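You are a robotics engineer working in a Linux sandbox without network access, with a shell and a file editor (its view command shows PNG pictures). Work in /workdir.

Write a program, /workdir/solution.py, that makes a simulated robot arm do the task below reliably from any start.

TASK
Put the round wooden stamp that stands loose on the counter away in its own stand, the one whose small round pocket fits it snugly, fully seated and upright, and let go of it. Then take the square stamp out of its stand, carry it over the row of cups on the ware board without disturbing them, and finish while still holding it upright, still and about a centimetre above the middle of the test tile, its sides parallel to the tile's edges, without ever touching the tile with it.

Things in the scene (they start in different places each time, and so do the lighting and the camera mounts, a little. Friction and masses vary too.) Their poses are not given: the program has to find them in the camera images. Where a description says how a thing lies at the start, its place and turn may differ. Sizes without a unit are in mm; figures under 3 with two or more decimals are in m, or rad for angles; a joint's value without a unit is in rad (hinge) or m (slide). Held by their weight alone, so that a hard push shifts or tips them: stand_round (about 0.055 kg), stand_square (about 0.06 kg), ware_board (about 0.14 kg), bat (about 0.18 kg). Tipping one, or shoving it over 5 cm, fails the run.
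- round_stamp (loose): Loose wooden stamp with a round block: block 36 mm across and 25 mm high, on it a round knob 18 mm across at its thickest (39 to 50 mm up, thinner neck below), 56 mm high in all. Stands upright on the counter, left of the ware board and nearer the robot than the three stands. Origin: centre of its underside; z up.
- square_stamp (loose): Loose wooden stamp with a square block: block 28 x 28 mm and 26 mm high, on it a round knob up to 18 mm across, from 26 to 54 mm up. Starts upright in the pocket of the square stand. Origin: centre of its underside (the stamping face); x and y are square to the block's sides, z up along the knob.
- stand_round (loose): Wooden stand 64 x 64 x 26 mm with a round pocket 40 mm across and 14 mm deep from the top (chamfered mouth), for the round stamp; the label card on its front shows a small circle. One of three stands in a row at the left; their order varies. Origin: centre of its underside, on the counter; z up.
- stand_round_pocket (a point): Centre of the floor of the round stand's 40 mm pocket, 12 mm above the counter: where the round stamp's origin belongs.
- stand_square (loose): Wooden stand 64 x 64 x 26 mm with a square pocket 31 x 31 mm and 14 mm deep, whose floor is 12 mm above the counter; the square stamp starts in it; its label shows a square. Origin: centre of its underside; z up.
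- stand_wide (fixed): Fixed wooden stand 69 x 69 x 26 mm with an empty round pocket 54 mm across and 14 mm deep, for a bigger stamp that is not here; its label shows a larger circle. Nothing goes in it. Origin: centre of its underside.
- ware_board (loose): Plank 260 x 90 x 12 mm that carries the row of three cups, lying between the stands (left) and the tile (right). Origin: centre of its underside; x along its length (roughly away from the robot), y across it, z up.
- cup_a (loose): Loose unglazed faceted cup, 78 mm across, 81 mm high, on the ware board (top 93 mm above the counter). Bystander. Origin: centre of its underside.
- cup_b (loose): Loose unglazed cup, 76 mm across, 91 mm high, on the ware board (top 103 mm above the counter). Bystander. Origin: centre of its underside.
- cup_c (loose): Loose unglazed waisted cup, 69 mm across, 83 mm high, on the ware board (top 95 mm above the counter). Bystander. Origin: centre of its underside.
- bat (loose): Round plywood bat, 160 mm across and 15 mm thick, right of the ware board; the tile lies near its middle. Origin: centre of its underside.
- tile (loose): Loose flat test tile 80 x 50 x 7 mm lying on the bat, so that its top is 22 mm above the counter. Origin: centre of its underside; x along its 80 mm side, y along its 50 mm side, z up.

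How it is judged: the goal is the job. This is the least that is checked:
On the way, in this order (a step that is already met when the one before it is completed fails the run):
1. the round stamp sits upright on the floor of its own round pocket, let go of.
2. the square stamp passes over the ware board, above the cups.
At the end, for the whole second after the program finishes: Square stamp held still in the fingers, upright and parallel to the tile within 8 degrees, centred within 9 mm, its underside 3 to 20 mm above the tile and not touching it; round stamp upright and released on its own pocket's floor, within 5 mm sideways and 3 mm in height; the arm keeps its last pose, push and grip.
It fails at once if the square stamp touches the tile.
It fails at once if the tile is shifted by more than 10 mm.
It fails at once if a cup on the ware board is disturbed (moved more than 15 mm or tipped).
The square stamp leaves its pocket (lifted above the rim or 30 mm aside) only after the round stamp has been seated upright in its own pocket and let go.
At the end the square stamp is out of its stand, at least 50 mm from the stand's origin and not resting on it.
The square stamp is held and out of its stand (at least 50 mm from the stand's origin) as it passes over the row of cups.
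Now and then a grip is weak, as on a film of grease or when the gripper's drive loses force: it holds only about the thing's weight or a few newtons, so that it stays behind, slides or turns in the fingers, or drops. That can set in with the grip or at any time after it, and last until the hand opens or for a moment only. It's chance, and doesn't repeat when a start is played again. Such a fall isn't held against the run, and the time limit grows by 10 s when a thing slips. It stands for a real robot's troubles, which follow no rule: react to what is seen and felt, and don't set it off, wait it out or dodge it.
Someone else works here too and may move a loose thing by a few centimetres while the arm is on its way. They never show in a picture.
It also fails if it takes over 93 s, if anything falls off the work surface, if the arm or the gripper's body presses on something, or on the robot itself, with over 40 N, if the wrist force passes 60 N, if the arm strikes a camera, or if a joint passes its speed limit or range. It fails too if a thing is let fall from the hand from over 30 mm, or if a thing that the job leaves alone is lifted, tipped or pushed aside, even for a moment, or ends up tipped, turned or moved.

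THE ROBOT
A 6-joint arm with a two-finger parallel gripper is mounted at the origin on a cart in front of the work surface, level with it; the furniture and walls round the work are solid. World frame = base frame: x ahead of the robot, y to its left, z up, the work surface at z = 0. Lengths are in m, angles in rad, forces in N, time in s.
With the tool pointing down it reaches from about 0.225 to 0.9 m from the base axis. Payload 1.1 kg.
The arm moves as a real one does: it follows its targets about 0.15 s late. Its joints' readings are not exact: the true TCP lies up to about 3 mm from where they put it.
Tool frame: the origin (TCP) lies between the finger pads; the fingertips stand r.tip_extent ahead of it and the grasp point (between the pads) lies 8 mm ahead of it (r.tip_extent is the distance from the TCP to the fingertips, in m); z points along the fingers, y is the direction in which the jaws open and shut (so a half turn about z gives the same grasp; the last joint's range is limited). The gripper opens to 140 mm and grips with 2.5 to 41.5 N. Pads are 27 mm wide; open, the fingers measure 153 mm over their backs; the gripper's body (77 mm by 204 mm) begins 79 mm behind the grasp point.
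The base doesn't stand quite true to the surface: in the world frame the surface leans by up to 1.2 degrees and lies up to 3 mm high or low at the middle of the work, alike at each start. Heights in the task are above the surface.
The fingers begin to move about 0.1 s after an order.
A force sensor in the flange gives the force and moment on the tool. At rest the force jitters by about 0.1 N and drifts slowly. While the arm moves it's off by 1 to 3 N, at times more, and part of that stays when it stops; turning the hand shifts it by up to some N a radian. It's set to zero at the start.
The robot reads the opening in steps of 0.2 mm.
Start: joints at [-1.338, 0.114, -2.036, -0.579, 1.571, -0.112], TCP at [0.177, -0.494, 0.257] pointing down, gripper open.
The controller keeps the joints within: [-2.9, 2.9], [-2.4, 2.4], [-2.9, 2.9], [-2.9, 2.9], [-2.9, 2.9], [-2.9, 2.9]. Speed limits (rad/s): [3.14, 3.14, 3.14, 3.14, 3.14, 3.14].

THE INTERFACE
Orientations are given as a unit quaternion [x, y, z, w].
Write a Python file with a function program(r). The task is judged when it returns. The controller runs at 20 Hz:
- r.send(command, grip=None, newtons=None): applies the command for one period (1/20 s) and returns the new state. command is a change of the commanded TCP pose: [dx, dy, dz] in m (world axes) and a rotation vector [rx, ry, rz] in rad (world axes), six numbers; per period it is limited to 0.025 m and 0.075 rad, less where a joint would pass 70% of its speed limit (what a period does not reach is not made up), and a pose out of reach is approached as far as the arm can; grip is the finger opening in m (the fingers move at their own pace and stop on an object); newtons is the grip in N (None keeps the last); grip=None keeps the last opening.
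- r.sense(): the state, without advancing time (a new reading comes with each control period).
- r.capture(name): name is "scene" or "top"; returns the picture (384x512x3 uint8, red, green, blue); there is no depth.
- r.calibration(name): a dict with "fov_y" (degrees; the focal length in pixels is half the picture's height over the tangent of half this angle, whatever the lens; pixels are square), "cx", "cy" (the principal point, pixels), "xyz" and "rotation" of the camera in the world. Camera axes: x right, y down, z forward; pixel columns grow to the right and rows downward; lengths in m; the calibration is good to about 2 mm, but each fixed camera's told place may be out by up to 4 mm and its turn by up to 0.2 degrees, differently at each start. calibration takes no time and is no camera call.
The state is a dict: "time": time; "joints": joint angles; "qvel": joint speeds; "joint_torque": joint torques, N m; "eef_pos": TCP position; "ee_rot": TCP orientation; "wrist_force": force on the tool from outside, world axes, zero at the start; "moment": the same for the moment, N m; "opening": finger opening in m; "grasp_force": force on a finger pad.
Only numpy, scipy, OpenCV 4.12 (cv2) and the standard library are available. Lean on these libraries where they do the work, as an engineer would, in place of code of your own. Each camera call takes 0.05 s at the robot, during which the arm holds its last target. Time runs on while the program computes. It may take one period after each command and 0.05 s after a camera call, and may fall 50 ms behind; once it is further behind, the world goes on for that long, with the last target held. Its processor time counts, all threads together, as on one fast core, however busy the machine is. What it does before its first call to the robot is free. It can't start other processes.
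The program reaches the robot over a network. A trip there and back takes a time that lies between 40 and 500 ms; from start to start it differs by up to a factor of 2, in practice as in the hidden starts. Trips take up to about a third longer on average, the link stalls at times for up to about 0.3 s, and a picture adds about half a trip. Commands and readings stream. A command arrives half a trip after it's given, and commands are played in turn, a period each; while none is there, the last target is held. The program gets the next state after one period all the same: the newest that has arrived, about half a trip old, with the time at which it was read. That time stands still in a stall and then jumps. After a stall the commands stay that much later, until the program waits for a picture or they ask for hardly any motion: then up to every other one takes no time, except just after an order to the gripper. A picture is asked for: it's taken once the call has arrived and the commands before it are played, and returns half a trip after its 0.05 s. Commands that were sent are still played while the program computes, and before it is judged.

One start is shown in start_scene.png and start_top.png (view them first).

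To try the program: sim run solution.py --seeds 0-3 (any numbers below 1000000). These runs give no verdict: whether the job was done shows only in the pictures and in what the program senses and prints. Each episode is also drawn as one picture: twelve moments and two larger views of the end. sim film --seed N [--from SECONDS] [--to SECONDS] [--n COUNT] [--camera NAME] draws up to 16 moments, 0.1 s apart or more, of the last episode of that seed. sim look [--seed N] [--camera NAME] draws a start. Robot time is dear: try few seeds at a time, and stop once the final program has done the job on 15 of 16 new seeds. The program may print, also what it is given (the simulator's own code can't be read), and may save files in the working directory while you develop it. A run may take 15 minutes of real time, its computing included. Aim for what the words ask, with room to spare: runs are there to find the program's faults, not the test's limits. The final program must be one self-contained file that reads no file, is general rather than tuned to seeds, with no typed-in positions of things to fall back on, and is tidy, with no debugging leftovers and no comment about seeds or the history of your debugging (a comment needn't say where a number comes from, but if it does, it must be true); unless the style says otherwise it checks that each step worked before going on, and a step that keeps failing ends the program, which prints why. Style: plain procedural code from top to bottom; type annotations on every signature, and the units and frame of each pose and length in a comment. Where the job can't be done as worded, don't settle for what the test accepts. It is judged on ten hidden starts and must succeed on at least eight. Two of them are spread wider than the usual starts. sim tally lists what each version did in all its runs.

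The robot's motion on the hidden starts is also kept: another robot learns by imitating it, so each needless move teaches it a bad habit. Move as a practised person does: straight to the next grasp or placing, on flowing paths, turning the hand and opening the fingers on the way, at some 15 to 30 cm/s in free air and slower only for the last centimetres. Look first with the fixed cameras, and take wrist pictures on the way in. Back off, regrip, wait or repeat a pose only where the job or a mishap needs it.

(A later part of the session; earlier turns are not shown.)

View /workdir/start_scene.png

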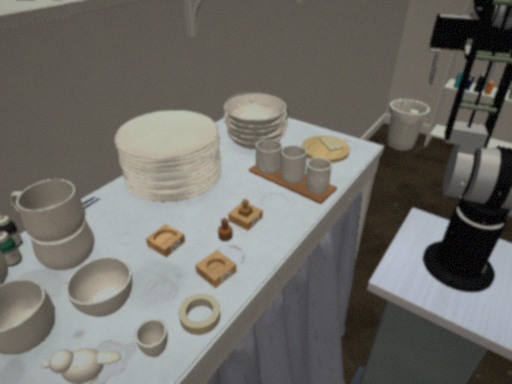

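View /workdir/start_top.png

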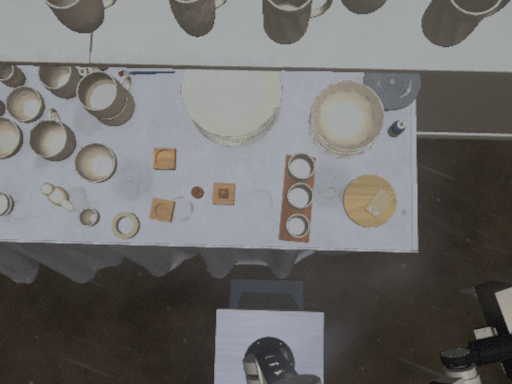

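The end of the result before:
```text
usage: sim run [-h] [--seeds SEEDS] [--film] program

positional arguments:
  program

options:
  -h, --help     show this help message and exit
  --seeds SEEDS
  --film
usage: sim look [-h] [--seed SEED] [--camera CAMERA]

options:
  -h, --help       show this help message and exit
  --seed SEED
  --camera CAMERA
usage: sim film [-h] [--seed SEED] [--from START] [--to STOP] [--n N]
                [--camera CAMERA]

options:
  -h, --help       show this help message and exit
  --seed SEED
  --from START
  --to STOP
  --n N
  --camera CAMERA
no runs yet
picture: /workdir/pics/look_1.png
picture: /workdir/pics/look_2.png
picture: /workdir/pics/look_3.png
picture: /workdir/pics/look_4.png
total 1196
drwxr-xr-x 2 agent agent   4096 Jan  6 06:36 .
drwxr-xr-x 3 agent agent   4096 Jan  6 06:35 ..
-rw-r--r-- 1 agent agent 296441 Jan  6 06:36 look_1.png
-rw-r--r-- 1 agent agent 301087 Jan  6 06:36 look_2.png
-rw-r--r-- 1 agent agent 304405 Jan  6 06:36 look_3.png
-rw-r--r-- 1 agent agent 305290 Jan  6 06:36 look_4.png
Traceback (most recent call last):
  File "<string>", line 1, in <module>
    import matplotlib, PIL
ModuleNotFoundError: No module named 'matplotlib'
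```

```bash
cd /workdir; python3 -c "
import cv2,numpy as np
a=[cv2.imread(f'pics/look_{i}.png') for i in range(1,5)]
print(a[0].shape)
cv2.imwrite('m.png',np.vstack([np.hstack(a[:2]),np.hstack(a[2:])]))
t=cv2.imread('start_top.png');cv2.imwrite('t.png',cv2.resize(t[130:260,130:420],None,fx=5,fy=5,interpolation=cv2.INTER_CUBIC))
t=cv2.imread('start_scene.png');cv2.imwrite('s.png',cv2.resize(t[110:310,120:380],None,fx=5,fy=5,interpolation=cv2.INTER_CUBIC))
"
```

View /workdir/m.png

View /workdir/t.png

View /workdir/s.png

```text
(384, 512, 3)
```

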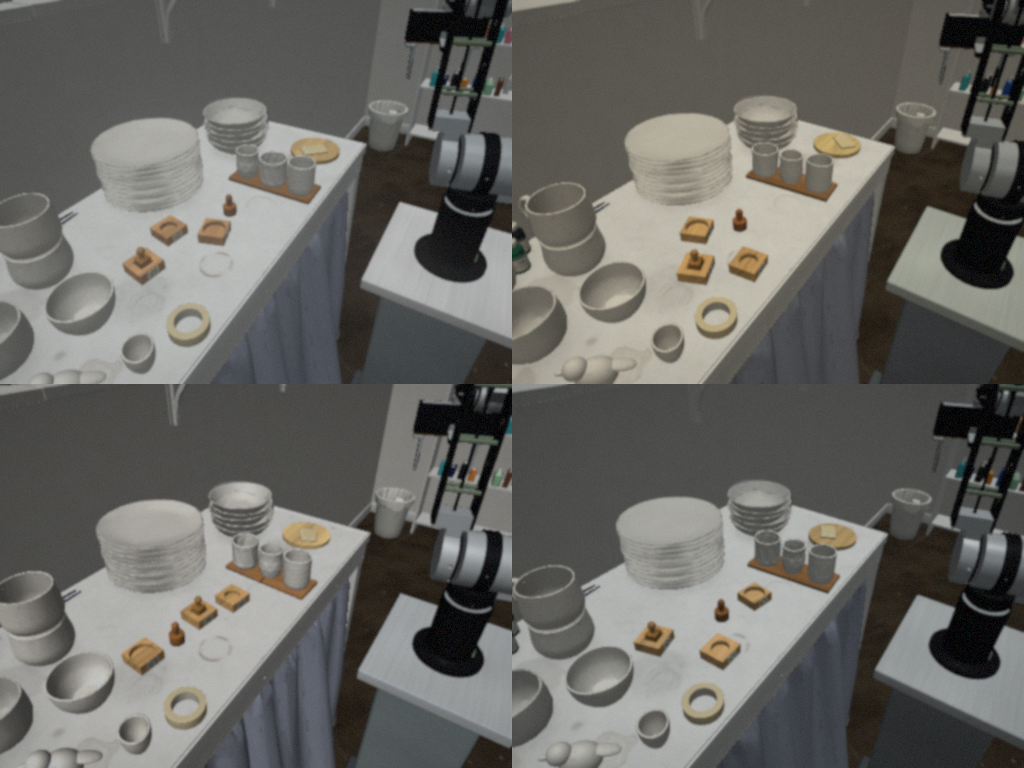

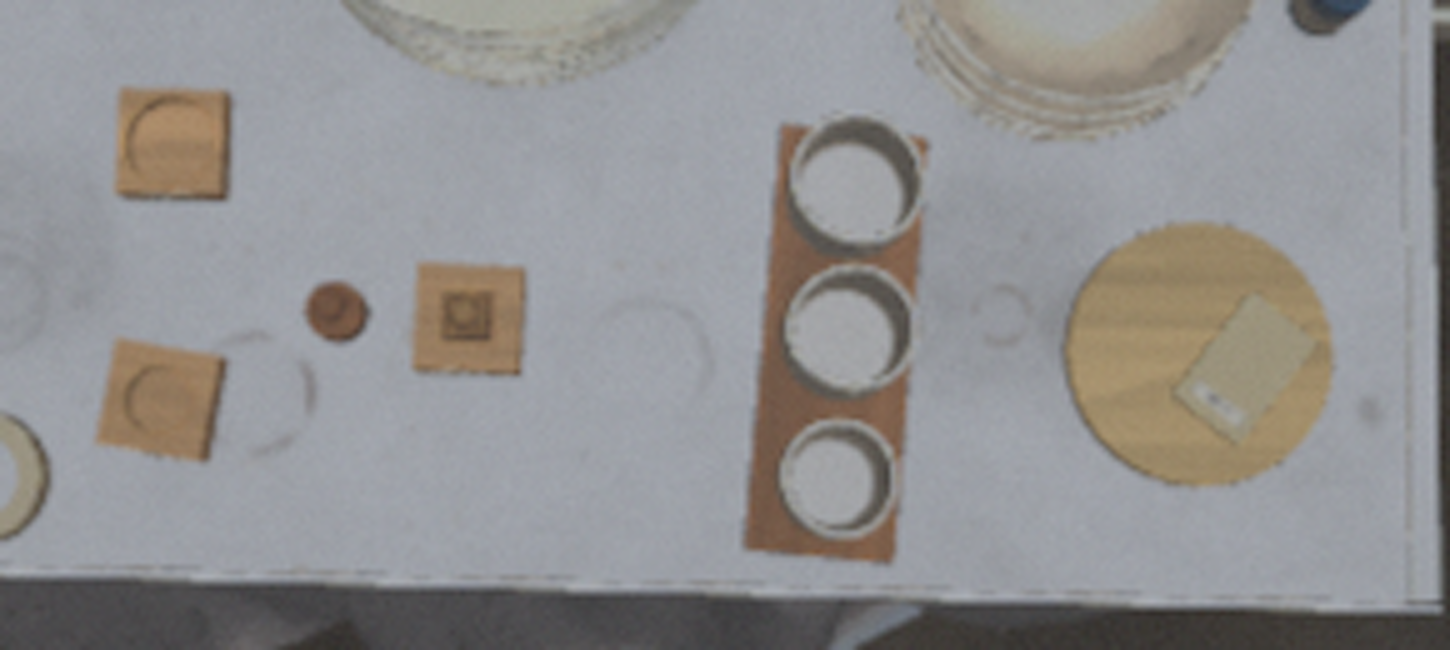

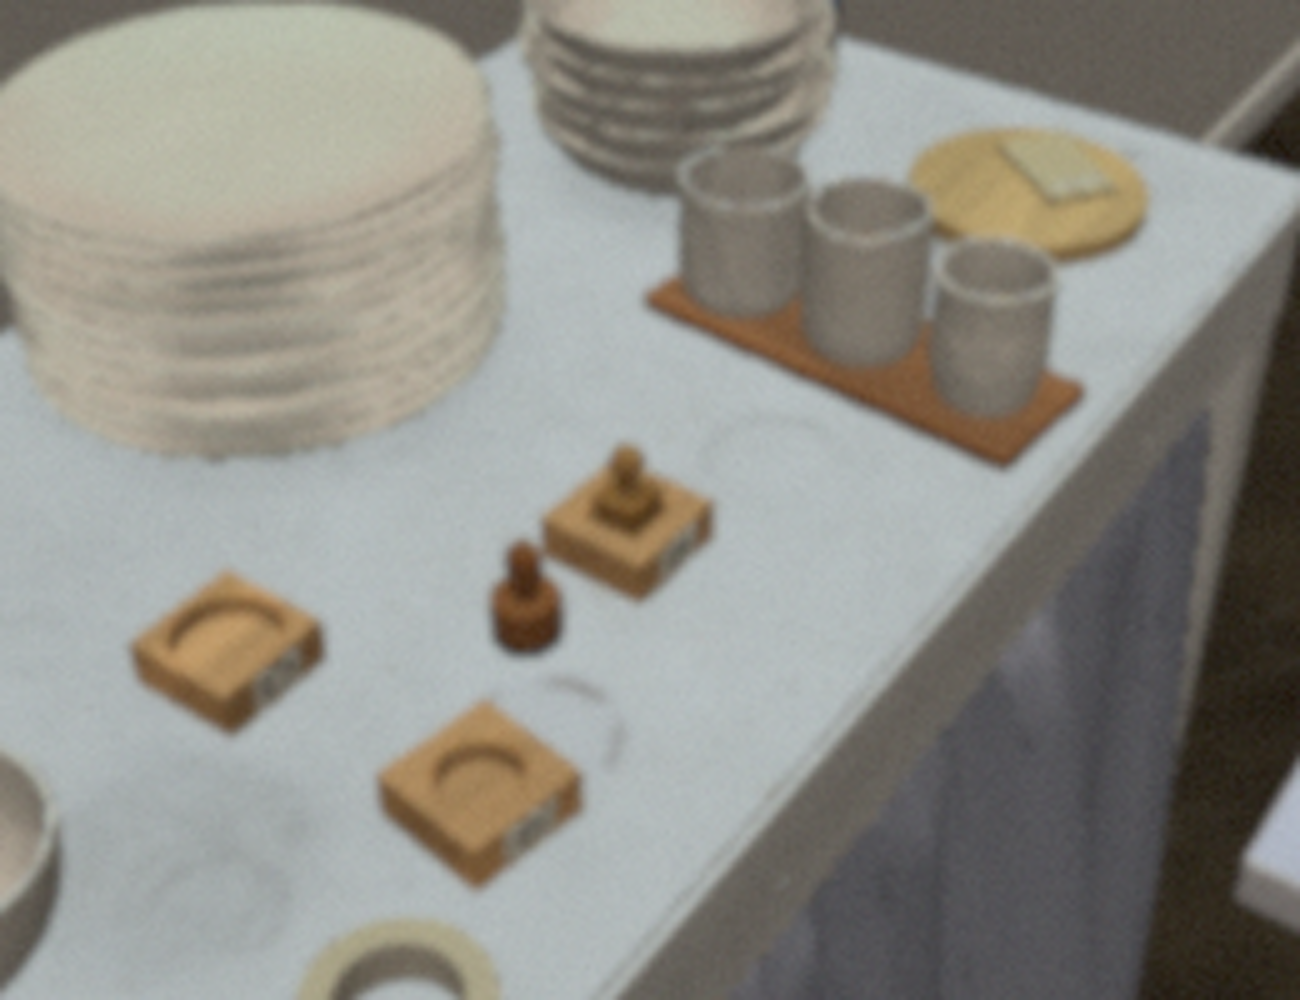

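```bash
cd /workdir; mkdir -p data dev; cat > dev/collect.py <<'E'
import numpy as np, pickle, time, os, glob
def program(r):
    d={'cal':{n:r.calibration(n) for n in('scene','top')},'scene':[],'top':[]}
    print(d['cal'], r.tip_extent, [a for a in dir(r) if not a.startswith('_')])
    print(r.sense())
    for i in range(3):
        for n in('top','scene'):
            d[n].append(r.capture(n)); print(n, r.sense()['time'])
    k=len(glob.glob('data/c*.pkl'))
    pickle.dump(d,open(f'data/c{k:02d}_{os.getpid()}.pkl','wb'))
E
time sim run dev/collect.py --seeds 0-1; ls data pics
```

```text
seed 0: ran (3.38 s)
  peaks (forces smoothed over 0.04 s; joint_speed as a share of its limit): {'wrist_N': 0.03, 'joint_speed': 0.0}
  printed:
    {'scene': {'fov_y': 53.02009017421847, 'cx': 256.7424270314816, 'cy': 186.08303531476514, 'xyz': array([0.03248843, 0.75745332, 0.62735758]), 'rotation': array([-0.23170378,  0.85231514, -0.44972031,  0.13275507])}, 'top': {'fov_y': 46.333554356325315, 'cx': 256.9104134462631, 'cy': 189.852117371872, 'xyz': array([0.37378972, 0.06374155, 1.35063168]), 'rotation': array([ 0.70767145, -0.70435856,  0.04292587, -0.03517831])}} 0.019 ['IKError', 'calibration', 'capture', 'send', 'sense', 'tip_extent']
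    {'time': 0.0, 'joints': array([-1.33801926,  0.11447191, -2.03570002, -0.57775302,  1.57079831,
           -0.1120442 ]), 'qvel': array([ 8.65118186e-04, -5.29535829e-04, -1.38837117e-03, -1.16969059e-04,
           -1.06654959e-03,  1.16515665e-05]), 'joint_torque': array([ 5.26888796e-02, -1.28427209e+01,  1.10750888e+01, -2.14719289e+00,
           -5.97464579e-04,  5.71998225e-03]), 'eef_pos': array([ 0.17740089, -0.4939119 ,  0.25697764]), 'ee_rot': array([ 8.17932634e-01, -5.75313435e-01, -6.06577596e-04, -5.38755441e-04]), 'wrist_force': array([0., 0., 0.]), 'moment': array([-7.10388288e-05, -9.99539016e-04,  6.04631546e-04]), 'grasp_force': 0.0, 'opening': 0.13967500000000002}
    top 0.2333
    scene 0.55
    top 0.9167
    scene 1.275
    top 1.6333
    scene 1.9667
seed 1: ran (3.61 s)
  peaks (forces smoothed over 0.04 s; joint_speed as a share of its limit): {'wrist_N': 0.03, 'joint_speed': 0.0}
  printed:
    {'scene': {'fov_y': 53.02009017421847, 'cx': 256.7424270314816, 'cy': 186.08303531476514, 'xyz': array([0.04778781, 0.7752955 , 0.6318002 ]), 'rotation': array([-0.25570766,  0.84663044, -0.44679544,  0.13492343])}, 'top': {'fov_y': 46.333554356325315, 'cx': 256.9104134462631, 'cy': 189.852117371872, 'xyz': array([0.3760436 , 0.05226984, 1.3478446 ]), 'rotation': array([-0.69980182,  0.71299936, -0.03610836,  0.02460693])}} 0.019 ['IKError', 'calibration', 'capture', 'send', 'sense', 'tip_extent']
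    {'time': 0.0, 'joints': array([-1.33799881,  0.11449065, -2.03572853, -0.57777337,  1.57080408,
           -0.11199012]), 'qvel': array([-0.00016284,  0.0001951 , -0.00116913,  0.00043984,  0.00179393,
            0.0013087 ]), 'joint_torque': array([  0.05573078, -12.8611152 ,  11.08203142,  -2.14510972,
             0.01490336,   0.0131718 ]), 'eef_pos': array([ 0.17741047, -0.49390072,  0.25695755]), 'ee_rot': array([ 8.17922950e-01, -5.75327184e-01, -6.14748790e-04, -5.49811937e-04]), 'wrist_force': array([0., 0., 0.]), 'moment': array([0.01158523, 0.00772304, 0.00436544]), 'grasp_force': 0.0, 'opening': 0.13967500000000002}
    top 0.2583
    scene 0.6167
    top 1.025
    scene 1.4083
    top 1.7917
    scene 2.2083
2 run
data:
c00_957.pkl
c01_959.pkl

pics:
look_1.png
look_2.png
look_3.png
look_4.png

real	0m11.682s
user	0m0.046s
sys	0m0.012s
```

```bash
cd /workdir; rm data/*; cat > dev/collect.py <<'E'
import numpy as np, pickle, glob
def program(r):
    d={'cal':{n:r.calibration(n) for n in('scene','top')},'scene':[],'top':[]}
    for i in range(2):
        for n in('top','scene'):
            d[n].append(r.capture(n))
    key='%.4f'%d['cal']['top']['xyz'][0]
    print(key, r.sense()['time'])
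    pickle.dump(d,open(f'data/c_{key}.pkl','wb'))
E
sim run dev/collect.py --seeds 0-19 > c.log; python3 - <<'E'
import re,os
t=open('c.log').read()
for s,k,tt in re.findall(r'seed (\d+):.*?printed:\s+(\S+) (\S+)',t,re.S):
    os.rename(f'data/c_{k}.pkl',f'data/s{int(s):02d}.pkl'); print(s,tt,end='; ')
import pickle,glob,cv2,numpy as np
D=[pickle.load(open(f,'rb')) for f in sorted(glob.glob('data/s*.pkl'))]
T=[cv2.resize(d['top'][0][100:270,90:440,::-1],None,fx=1.4,fy=1.4) for d in D]
cv2.imwrite('m.png',np.vstack([np.hstack(T[i:i+4]) for i in range(0,20,4)]))
T=[cv2.resize(d['scene'][0][110:320,90:390,::-1],None,fx=1.4,fy=1.4) for d in D]
cv2.imwrite('s.png',np.vstack([np.hstack(T[i:i+4]) for i in range(0,20,4)]))
E
```

View /workdir/m.png

View /workdir/s.png

```text
0 1.275; 1 1.4083; 2 1.7917; 
Traceback (most recent call last):
  File "<stdin>", line 4, in <module>
FileNotFoundError: [Errno 2] No such file or directory: 'data/c_0.3760.pkl' -> 'data/s03.pkl'
```

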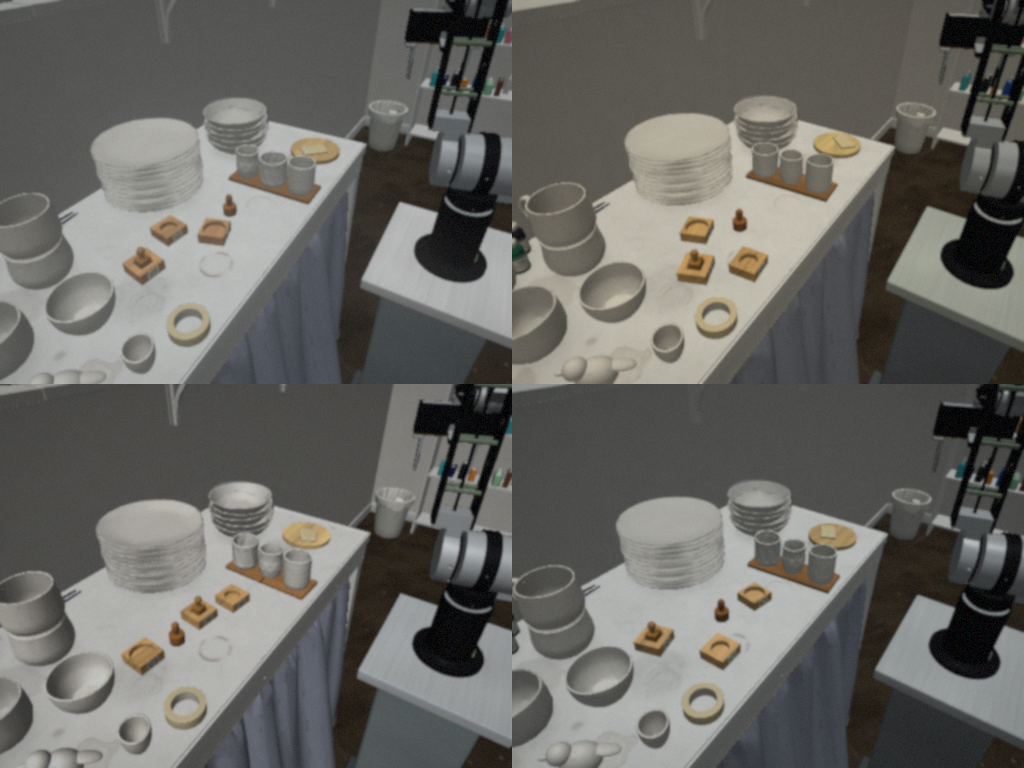

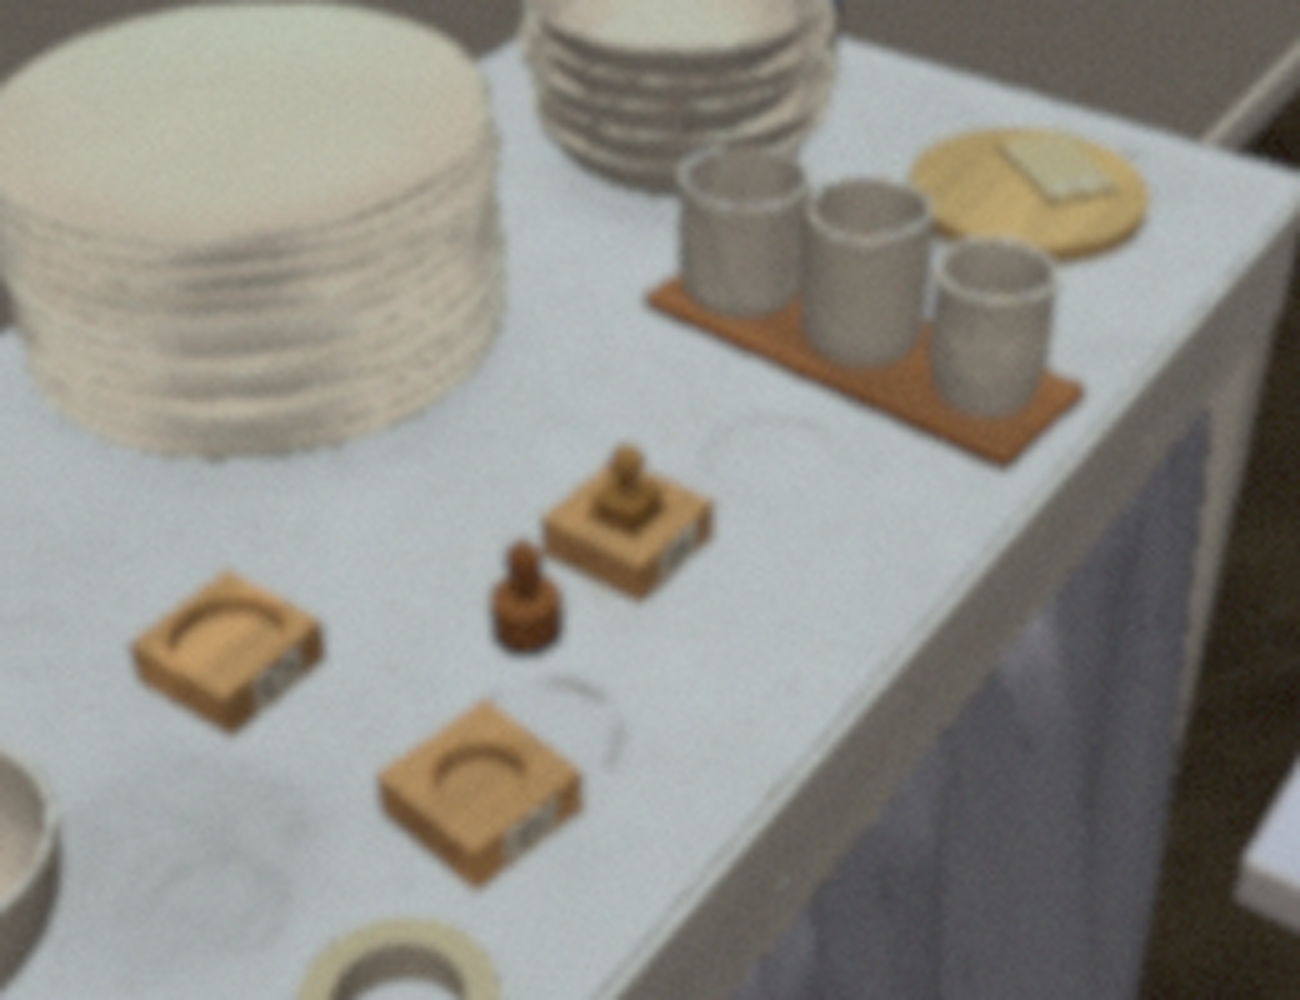

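```bash
cd /workdir; python3 - <<'E'
import re,os
t=open('c.log').read()
for s,k,tt in re.findall(r'seed (\d+):.*?printed:\s+(\S+) (\S+)',t,re.S):
    if os.path.exists(f'data/c_{k}.pkl'): os.rename(f'data/c_{k}.pkl',f'data/s{int(s):02d}.pkl')
    print(s,k,tt,end='; ')
import pickle,glob,cv2,numpy as np
F=sorted(glob.glob('data/s*.pkl'));print(F)
D=[pickle.load(open(f,'rb')) for f in F]
print(D[1]['cal']['scene'])
D=(D+D)[:20]
T=[cv2.resize(d['top'][0][100:270,90:440,::-1],None,fx=1.4,fy=1.4) for d in D]
cv2.imwrite('m.png',np.vstack([np.hstack(T[i:i+4]) for i in range(0,20,4)]))
T=[cv2.resize(d['scene'][0][110:320,90:390,::-1],None,fx=1.4,fy=1.4) for d in D]
cv2.imwrite('s.png',np.vstack([np.hstack(T[i:i+4]) for i in range(0,20,4)]))
E
```

View /workdir/m.png

View /workdir/s.png

```text
0 0.3738 1.275; 1 0.3760 1.4083; 2 0.3605 1.7917; 3 0.3760 1.5583; 4 0.3775 1.35; 5 0.3502 1.775; 6 0.3590 1.425; 7 0.3773 1.1833; 8 0.3505 1.6; 9 0.3458 2.0; 10 0.3640 1.2583; 11 0.3536 1.7667; 12 0.3578 1.8667; 13 0.3764 1.975; 14 0.3517 1.9667; 15 0.3543 1.1917; 16 0.3492 1.2667; 17 0.3734 1.7167; 18 0.3455 1.9667; 19 0.3556 1.5083; ['data/s00.pkl', 'data/s01.pkl', 'data/s02.pkl', 'data/s04.pkl', 'data/s05.pkl', 'data/s06.pkl', 'data/s07.pkl', 'data/s08.pkl', 'data/s09.pkl', 'data/s10.pkl', 'data/s11.pkl', 'data/s12.pkl', 'data/s13.pkl', 'data/s14.pkl', 'data/s15.pkl', 'data/s16.pkl', 'data/s17.pkl', 'data/s18.pkl', 'data/s19.pkl']
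{'fov_y': 53.02009017421847, 'cx': 256.7424270314816, 'cy': 186.08303531476514, 'xyz': array([0.03734548, 0.76690119, 0.6419726 ]), 'rotation': array([-0.26225056,  0.84463856, -0.44934467,  0.1260941 ])}
```

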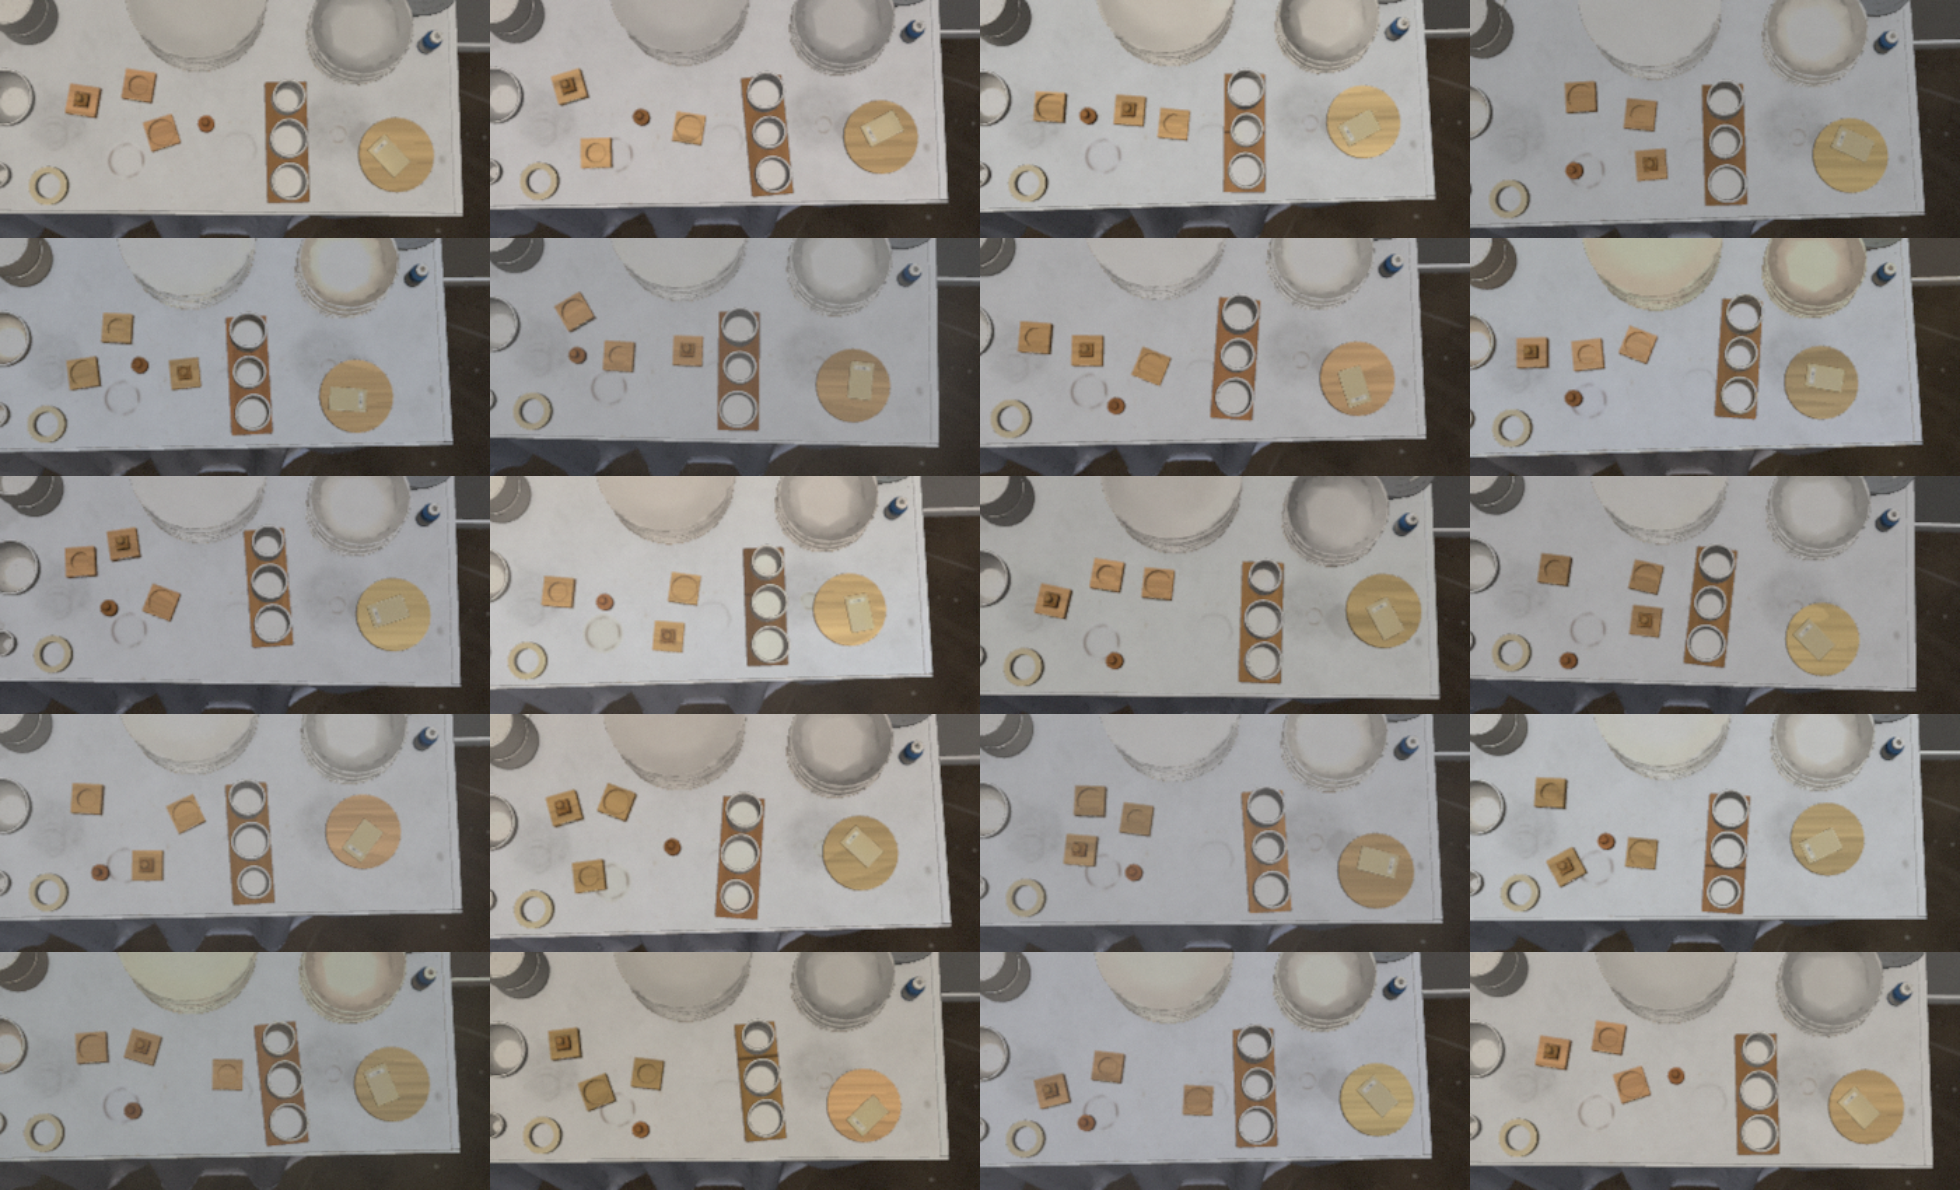

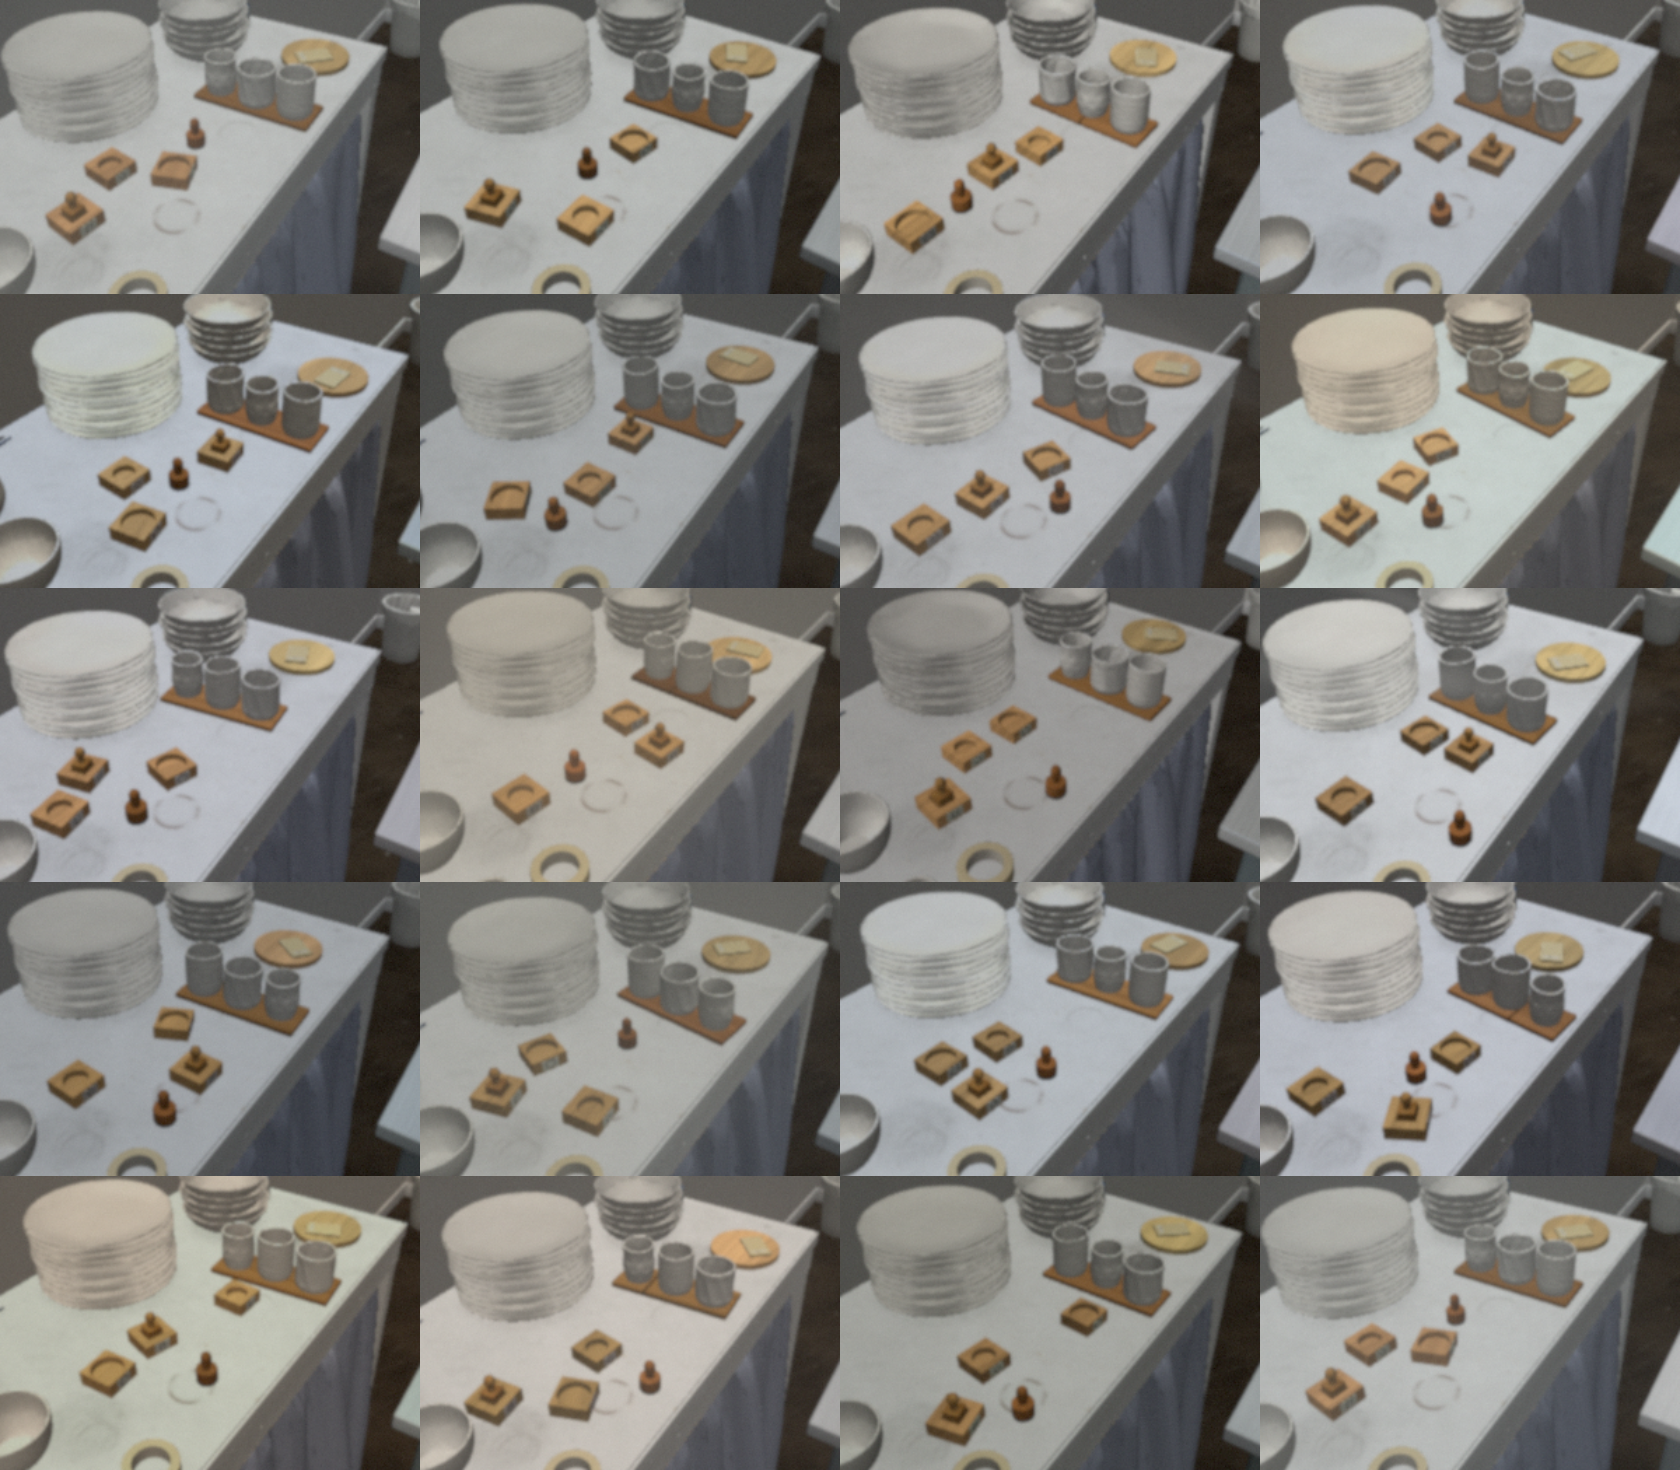

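```bash
cd /workdir; mv data/s01.pkl data/s03.pkl; cat > dev/geo.py <<'E'
import numpy as np,cv2,pickle,glob
from scipy.spatial.transform import Rotation as Ro
def load(s): return pickle.load(open(f'data/s{s:02d}.pkl','rb'))
SEEDS=[0]+list(range(2,20))
def f(c): return 192/np.tan(np.radians(c['fov_y']/2))
def proj(c,P):
    q=(np.asarray(P,float)-c['xyz'])@Ro.from_quat(c['rotation']).as_matrix()
    return q[...,:2]/q[...,2:]*f(c)+[c['cx'],c['cy']]
def back(c,uv,z):
    d=Ro.from_quat(c['rotation']).apply([(uv[0]-c['cx'])/f(c),(uv[1]-c['cy'])/f(c),1])
    return c['xyz']+d*(z-c['xyz'][2])/d[2]
def ortho(c,im,z,x0=.25,x1=.85,y0=-.5,y1=.65,res=.001):
    X,Y=np.meshgrid(np.arange(x1,x0,-res),np.arange(y1,y0,-res),indexing='ij')
    uv=proj(c,np.stack([X,Y,X*0+z],-1)).astype(np.float32)
    return cv2.remap(im,uv[...,0],uv[...,1],cv2.INTER_CUBIC)
E
python3 - <<'E'
import sys;sys.path.insert(0,'dev')
from geo import *
A={}
for n in('top','scene'):
    A[n]=np.median([ortho(load(s)['cal'][n],load(s)[n][0],0) for s in SEEDS],0).astype(np.uint8)
im=np.vstack([A['top'],A['scene']])[...,::-1].copy()
for k in (0,600):
  for x in np.arange(.3,.85,.1):
    for y in np.arange(-.4,.65,.1): cv2.circle(im,(int(round((.65-y)*1000)),k+int(round((.85-x)*1000))),2,(0,0,255),-1)
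cv2.imwrite('m.png',im)
# straightness of the shelf edge and counter edge in the top picture
for s in (0,4,7):
    g=np.mean(load(s)['top'],axis=(0,3))
    for name,(a,b,u0,u1) in {'counter':(232,262,5,400),'shelf':(50,80,5,505)}.items():
        us=np.arange(u0,u1); G=-np.diff(cv2.GaussianBlur(g,(0,0),1.0),axis=0)[a:b,u0:u1]
        i=G[1:-1].argmax(0)+1; j=np.arange(len(us)); y0,y1,y2=G[i-1,j],G[i,j],G[i+1,j]
        v=a+i+.5*(y0-y2)/(y0-2*y1+y2)
        ok=np.ones(len(us),bool)
        for it in range(8):
            p=np.polyfit(us[ok]-256,v[ok],2); e=v-np.polyval(p,us-256); ok=abs(e)<max(.5,2*np.median(abs(e)))
        print(s,name,p,ok.mean(),e[ok].std())
E
```

View /workdir/m.png

```text
0 counter [2.06794422e-06 7.13114858e-03 2.52583893e+02] 1.0 0.15082245309346595
0 shelf [8.19887275e-07 6.54783060e-03 7.13723948e+01] 0.984 0.11650541122745108
4 counter [-6.55735546e-05 -2.29940199e-02  2.57514109e+02] 0.7012658227848101 0.3577039194090846
4 shelf [-4.28208025e-05 -1.16933109e-02  7.64737475e+01] 0.65 0.18881528279698878
7 counter [-2.40112943e-08 -1.95339009e-02  2.45458970e+02] 0.9772151898734177 0.15636252535589681
7 shelf [ 7.96029473e-07 -8.85045348e-03  6.44936781e+01] 0.994 0.1393418889533296
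```

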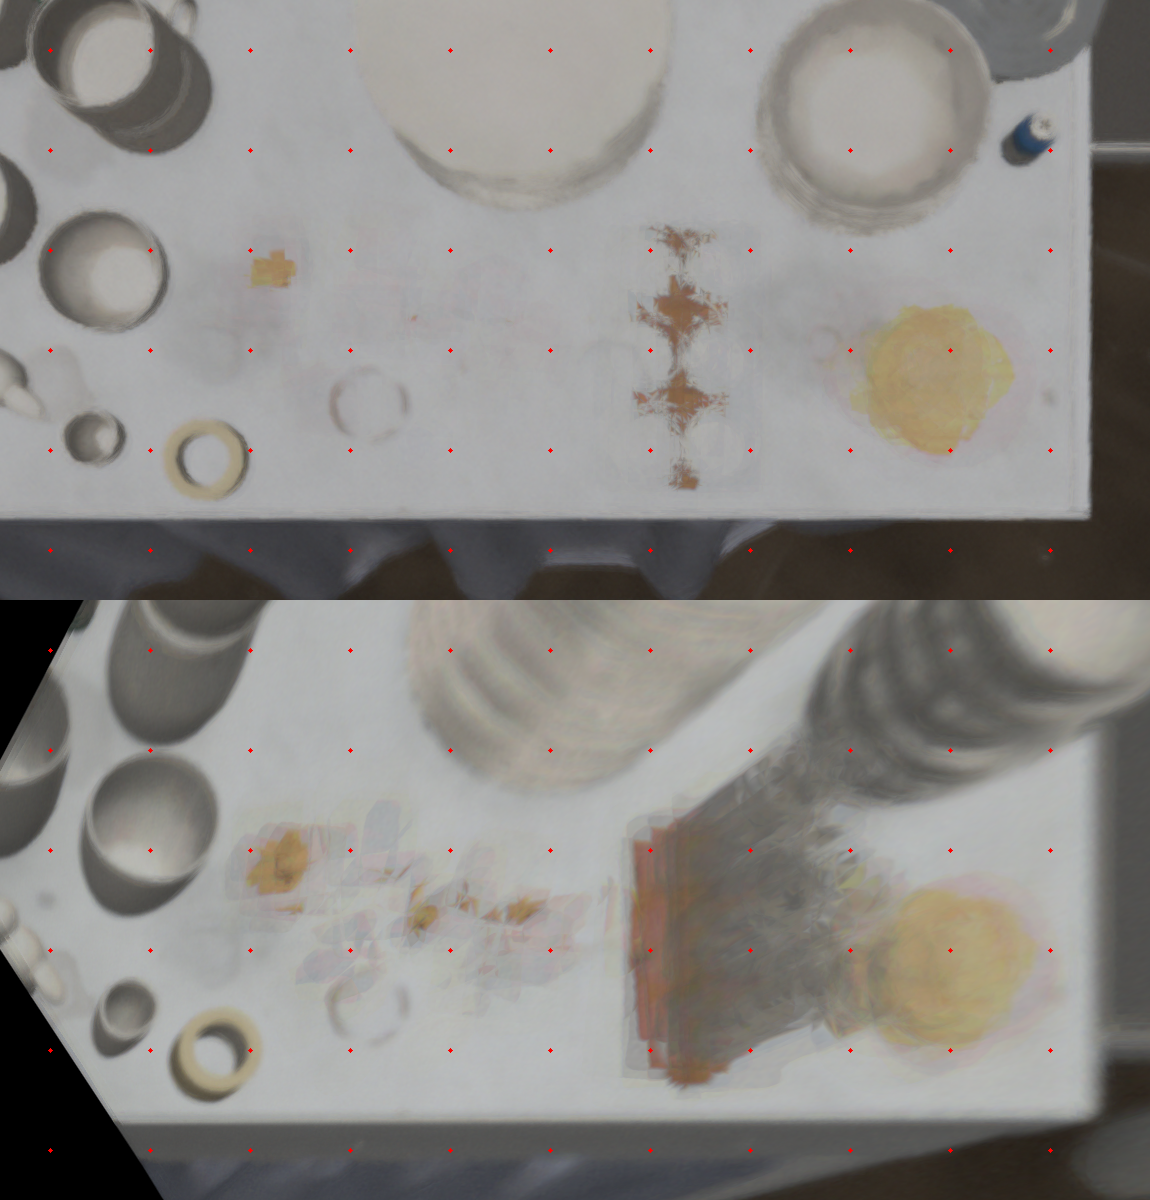

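```bash
cd /workdir; python3 - <<'E'
import sys;sys.path.insert(0,'dev')
from geo import *
from scipy.optimize import least_squares
for s in SEEDS:
    g=np.mean(load(s)['top'][0],axis=2)
    o=[]
    for name,(a,b,u0,u1) in {'shelf':(50,90,5,505)}.items():
        us=np.arange(u0,u1); G=-np.diff(cv2.GaussianBlur(g,(0,0),1.0),axis=0)[a:b,u0:u1]
        i=G[1:-1].argmax(0)+1; j=np.arange(len(us)); y0,y1,y2=G[i-1,j],G[i,j],G[i+1,j]
        v=a+i+.5*(y0-y2)/(y0-2*y1+y2)
        r=least_squares(lambda p:np.polyval(p,(us-256)/256)-v,[0,0,np.median(v)],loss='cauchy',f_scale=.3)
        print(s,r.x.round(2),np.median(abs(r.fun)).round(2),'noise',[(load(s)[n][0].astype(float)-load(s)[n][1])[150:250,150:400].std().round(1) for n in('top','scene')],
          [np.round(cv2.phaseCorrelate(load(s)[n][0].mean(2),load(s)[n][1].mean(2))[0],2) for n in('top','scene')])
E
cat > dev/explore.py <<'E'
import numpy as np, pickle
from scipy.spatial.transform import Rotation as Ro
def program(r):
    s=r.sense(); P=s['eef_pos'].copy(); Q=Ro.from_quat(s['ee_rot'])
    log=[];shots=[]
    def rot(yaw): return Ro.from_euler('z',yaw)*Ro.from_euler('x',np.pi)
    def go(p,yaw,v=.25,grip=None,hold=8):
        nonlocal P,Q
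        d=np.array(p)-P; w=(rot(yaw)*Q.inv()).as_rotvec()
        n=int(max(np.linalg.norm(d)/v,np.linalg.norm(w)/.9)*1.5*20)+2
        t=np.linspace(0,1,n+1); u=np.diff(3*t*t-2*t**3)
        for k in u: log.append(r.send(np.r_[d*k,w*k],grip=grip))
        P=np.array(p,float);Q=rot(yaw)
        for k in range(hold): log.append(r.send(np.zeros(6)))
    def shot():
        a=r.capture('top');b=r.capture('scene');s=r.sense()
        shots.append((a,b,s)); print('shot',s['time'],(s['eef_pos']-P).round(4),s['joints'].round(2),s['opening'],s['wrist_force'].round(2))
    def touch(x,y,yaw):
        nonlocal P
        go([x,y,.034],yaw,grip=0,hold=14)
        f0=r.sense()['wrist_force'][2]; rec=[]
        for i in range(70):
            s=r.send([0,0,-.0004,0,0,0]);P=P+[0,0,-.0004];log.append(s);rec.append((s['eef_pos'][2]-.019,s['wrist_force'][2]-f0))
            if rec[-1][1]>2.5:break
        for i in range(6):
            s=r.send(np.zeros(6));log.append(s);rec.append((s['eef_pos'][2]-.019,s['wrist_force'][2]-f0))
        print('touch',x,y,P[2]-.019,[(round(a*1000,1),round(b,1)) for a,b in np.array(rec[-11:]).tolist()])
        shot()
        go([x,y,.05],yaw,hold=0)
    shot()
    go([.42,-.2,.22],0,hold=0)
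    go([.47,-.3,.08],0,grip=.028);shot()
    go([.37,-.39,.06],0,hold=0);touch(.37,-.39,0)
    go([.4,-.3,.09],0,hold=0);go([.58,-.2,.09],0,hold=0);touch(.58,-.2,0)
    go([.5,-.2,.18],0,hold=0);go([.42,.2,.18],0,hold=0)
    go([.38,.2,.07],0,grip=.05);shot()
    go([.38,.2,.07],.7,grip=.05);shot()
    touch(.37,.2,0)
    go([.45,.38,.1],0,hold=0);touch(.47,.40,0)
    go([.47,.40,.1],0,hold=0);go([.64,.33,.1],0,hold=0);touch(.66,.36,0)
    pickle.dump((log,shots,{n:r.calibration(n) for n in('top','scene')}),open('data/explore.pkl','wb'))
E
python3 - <<'E'
import sys;sys.path.insert(0,'dev')
from geo import *
d=load(12);im=ortho(d['cal']['top'],d['top'][0],0.02)[...,::-1].copy()
for x,y in[(.37,-.39),(.58,-.2),(.37,.2),(.47,.4),(.66,.36)]: cv2.circle(im,(int(round((.65-y)*1000)),int(round((.85-x)*1000))),16,(0,0,255),1)
cv2.imwrite('m.png',im)
E
```

View /workdir/m.png

```text
0 [4.000e-02 1.680e+00 7.138e+01] 0.09 noise [np.float64(2.0), np.float64(2.5)] [array([ 0.01, -0.  ]), array([-0.02, -0.01])]
2 [ 0.07 -7.47 67.2 ] 0.07 noise [np.float64(2.0), np.float64(2.6)] [array([-0.02,  0.01]), array([-0.02, -0.  ])]
3 [ 0.08 -4.24 69.13] 0.07 noise [np.float64(2.1), np.float64(2.6)] [array([-0., -0.]), array([-0.01,  0.  ])]
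4 [ 6.000e-02 -6.550e+00  7.743e+01] 0.09 noise [np.float64(2.1), np.float64(2.5)] [array([-0.,  0.]), array([ 0.  , -0.01])]
5 [ 6.000e-02 -4.030e+00  7.092e+01] 0.09 noise [np.float64(2.1), np.float64(2.5)] [array([0.  , 0.01]), array([0., 0.])]
6 [ 0.12  4.66 66.74] 0.07 noise [np.float64(2.1), np.float64(2.6)] [array([-0.  , -0.02]), array([-0.  , -0.01])]
7 [ 4.000e-02 -2.270e+00  6.451e+01] 0.1 noise [np.float64(2.1), np.float64(2.4)] [array([0., 0.]), array([0.03, 0.01])]
8 [ 5.000e-02 -5.650e+00  6.948e+01] 0.08 noise [np.float64(2.0), np.float64(2.4)] [array([-0., -0.]), array([-0.02,  0.  ])]
9 [6.000e-02 1.740e+00 6.645e+01] 0.08 noise [np.float64(2.1), np.float64(2.6)] [array([ 0.  , -0.01]), array([-0.01, -0.01])]
10 [ 0.12 -5.51 69.95] 0.08 noise [np.float64(2.0), np.float64(2.4)] [array([-0.  , -0.01]), array([0.  , 0.01])]
11 [4.000e-02 2.260e+00 7.278e+01] 0.06 noise [np.float64(2.1), np.float64(2.8)] [array([0.01, 0.01]), array([ 0.01, -0.  ])]
12 [ 0.09  7.32 71.34] 0.07 noise [np.float64(2.1), np.float64(2.5)] [array([-0.01,  0.01]), array([-0.,  0.])]
13 [ 0.07 -5.97 63.53] 0.08 noise [np.float64(2.1), np.float64(2.8)] [array([0.01, 0.01]), array([ 0.  , -0.02])]
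14 [ 7.000e-02 -7.340e+00  7.002e+01] 0.09 noise [np.float64(2.0), np.float64(2.4)] [array([0.  , 0.01]), array([-0.,  0.])]
15 [ 5.00e-02 -3.21e+00  6.40e+01] 0.09 noise [np.float64(2.0), np.float64(2.5)] [array([ 0.01, -0.  ]), array([-0.01,  0.  ])]
16 [ 0.07 -1.37 67.11] 0.07 noise [np.float64(2.0), np.float64(2.6)] [array([-0.01, -0.  ]), array([-0.01, -0.01])]
17 [ 5.000e-02 -4.490e+00  6.357e+01] 0.07 noise [np.float64(2.1), np.float64(2.5)] [array([-0.  ,  0.01]), array([-0.,  0.])]
18 [ 0.09 -3.49 68.39] 0.09 noise [np.float64(2.0), np.float64(2.4)] [array([-0.01, -0.  ]), array([0.  , 0.02])]
19 [ 0.1  -5.51 71.06] 0.08 noise [np.float64(2.1), np.float64(2.7)] [array([0., 0.]), array([ 0.  , -0.01])]
```

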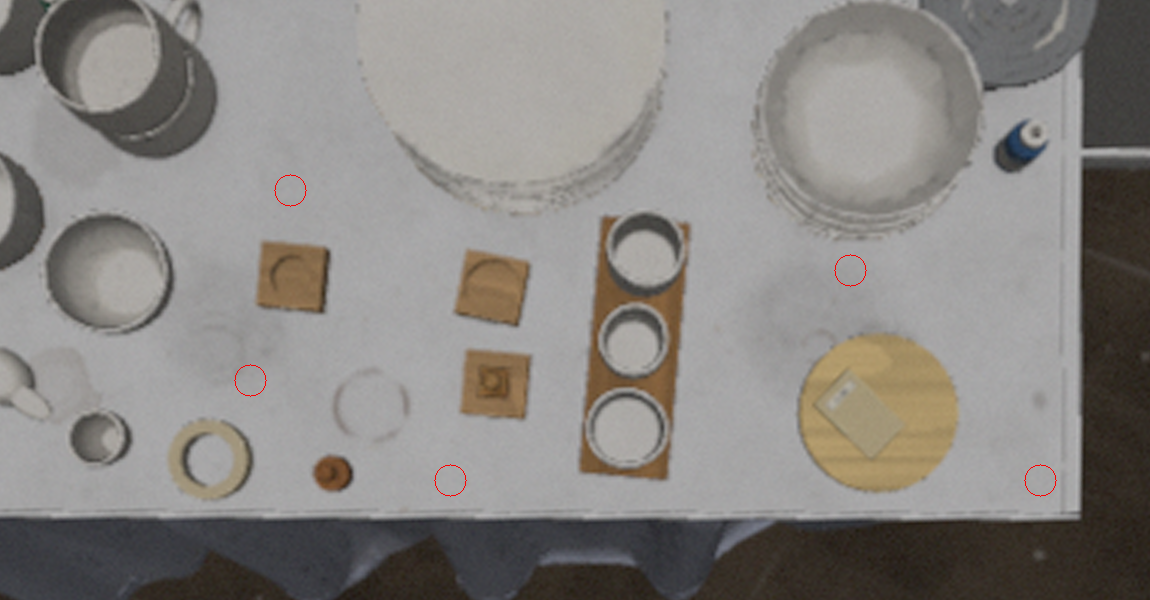

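```bash
cd /workdir; sed -i 's/\.58,-\.2/.55,-.18/g; s/touch(.66,.36/touch(.645,.36/; s/go(\[.64,.33,.1\]/go([.64,.36,.1]/; s/go(\[.5,-.2,.18\]/go([.52,-.18,.18]/' dev/explore.py; time sim run dev/explore.py --seeds 12; ls pics
```

```text
seed 12: stopped at 30.67 s: the force at the wrist passed 60 N (30.67 s)
  peaks (forces smoothed over 0.04 s; joint_speed as a share of its limit): {'wrist_N': 60.46, 'joint_speed': 0.27}
  printed:
    shot 0.8667 [ 0. -0.  0.] [-1.34  0.11 -2.04 -0.58  1.57 -0.11] 0.13967500000000002 [-0.2   0.17  0.2 ]
    shot 5.8167 [ 0.0001 -0.0002  0.0007] [-0.67  0.51 -2.12 -1.06  1.57 -0.67] 0.027935 [ 0.33 -0.63  0.08]
    touch 0.37 -0.39 0.000999999999999987 [(6.9, 0.4), (6.6, 0.2), (6.2, 0.4), (5.9, 0.6), (5.6, 9.5), (5.6, 11.8), (5.6, 16.9), (5.5, 19.7), (5.5, 24.8), (5.5, 28.8), (5.5, 31.9)]
    shot 10.7417 [ 0.0001 -0.0002  0.0044] [-0.92  0.63 -2.19 -1.25  1.57 -0.92] 0.00045300000000000006 [-16.99  20.82  44.99]
    touch 0.55 -0.18 -0.0006000000000000172 [(5.5, -0.2), (5.2, -0.2), (4.6, -0.2), (4.2, -0.2), (4.0, 9.3), (4.0, 9.8), (4.0, 13.0), (4.0, 17.2), (3.9, 21.2), (3.9, 25.3), (3.9, 29.0)]
    shot 17.2833 [-0.     -0.0002  0.0045] [-0.42  0.68 -2.07 -1.18  1.57 -0.42] 0.00045300000000000006 [-22.95   7.7   39.35]
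    shot 23.1167 [ 0.0001 -0.0002  0.0007] [ 0.35  0.39 -2.47 -1.29  1.57  0.35] 0.049981000000000005 [ 0.26 -1.06 -0.03]
    shot 25.8 [-0.0001 -0.      0.0005] [ 0.35  0.39 -2.47 -1.29  1.57 -0.35] 0.049981000000000005 [ 1.41 -0.54  0.39]
    touch 0.37 0.2 -0.004600000000000021 [(1.4, -0.3), (1.2, -0.4), (0.9, -0.2), (0.2, -0.3), (-0.1, 9.7), (-0.2, 16.1), (-0.2, 19.6), (-0.2, 25.0), (-0.2, 30.7), (-0.3, 35.8), (-0.3, 41.5)]
seed 12 drawn, picture: /workdir/pics/film_23_12.png
1 run
film_23_12.png
look_1.png
look_2.png
look_3.png
look_4.png

real	0m39.560s
user	0m0.052s
sys	0m0.020s
```

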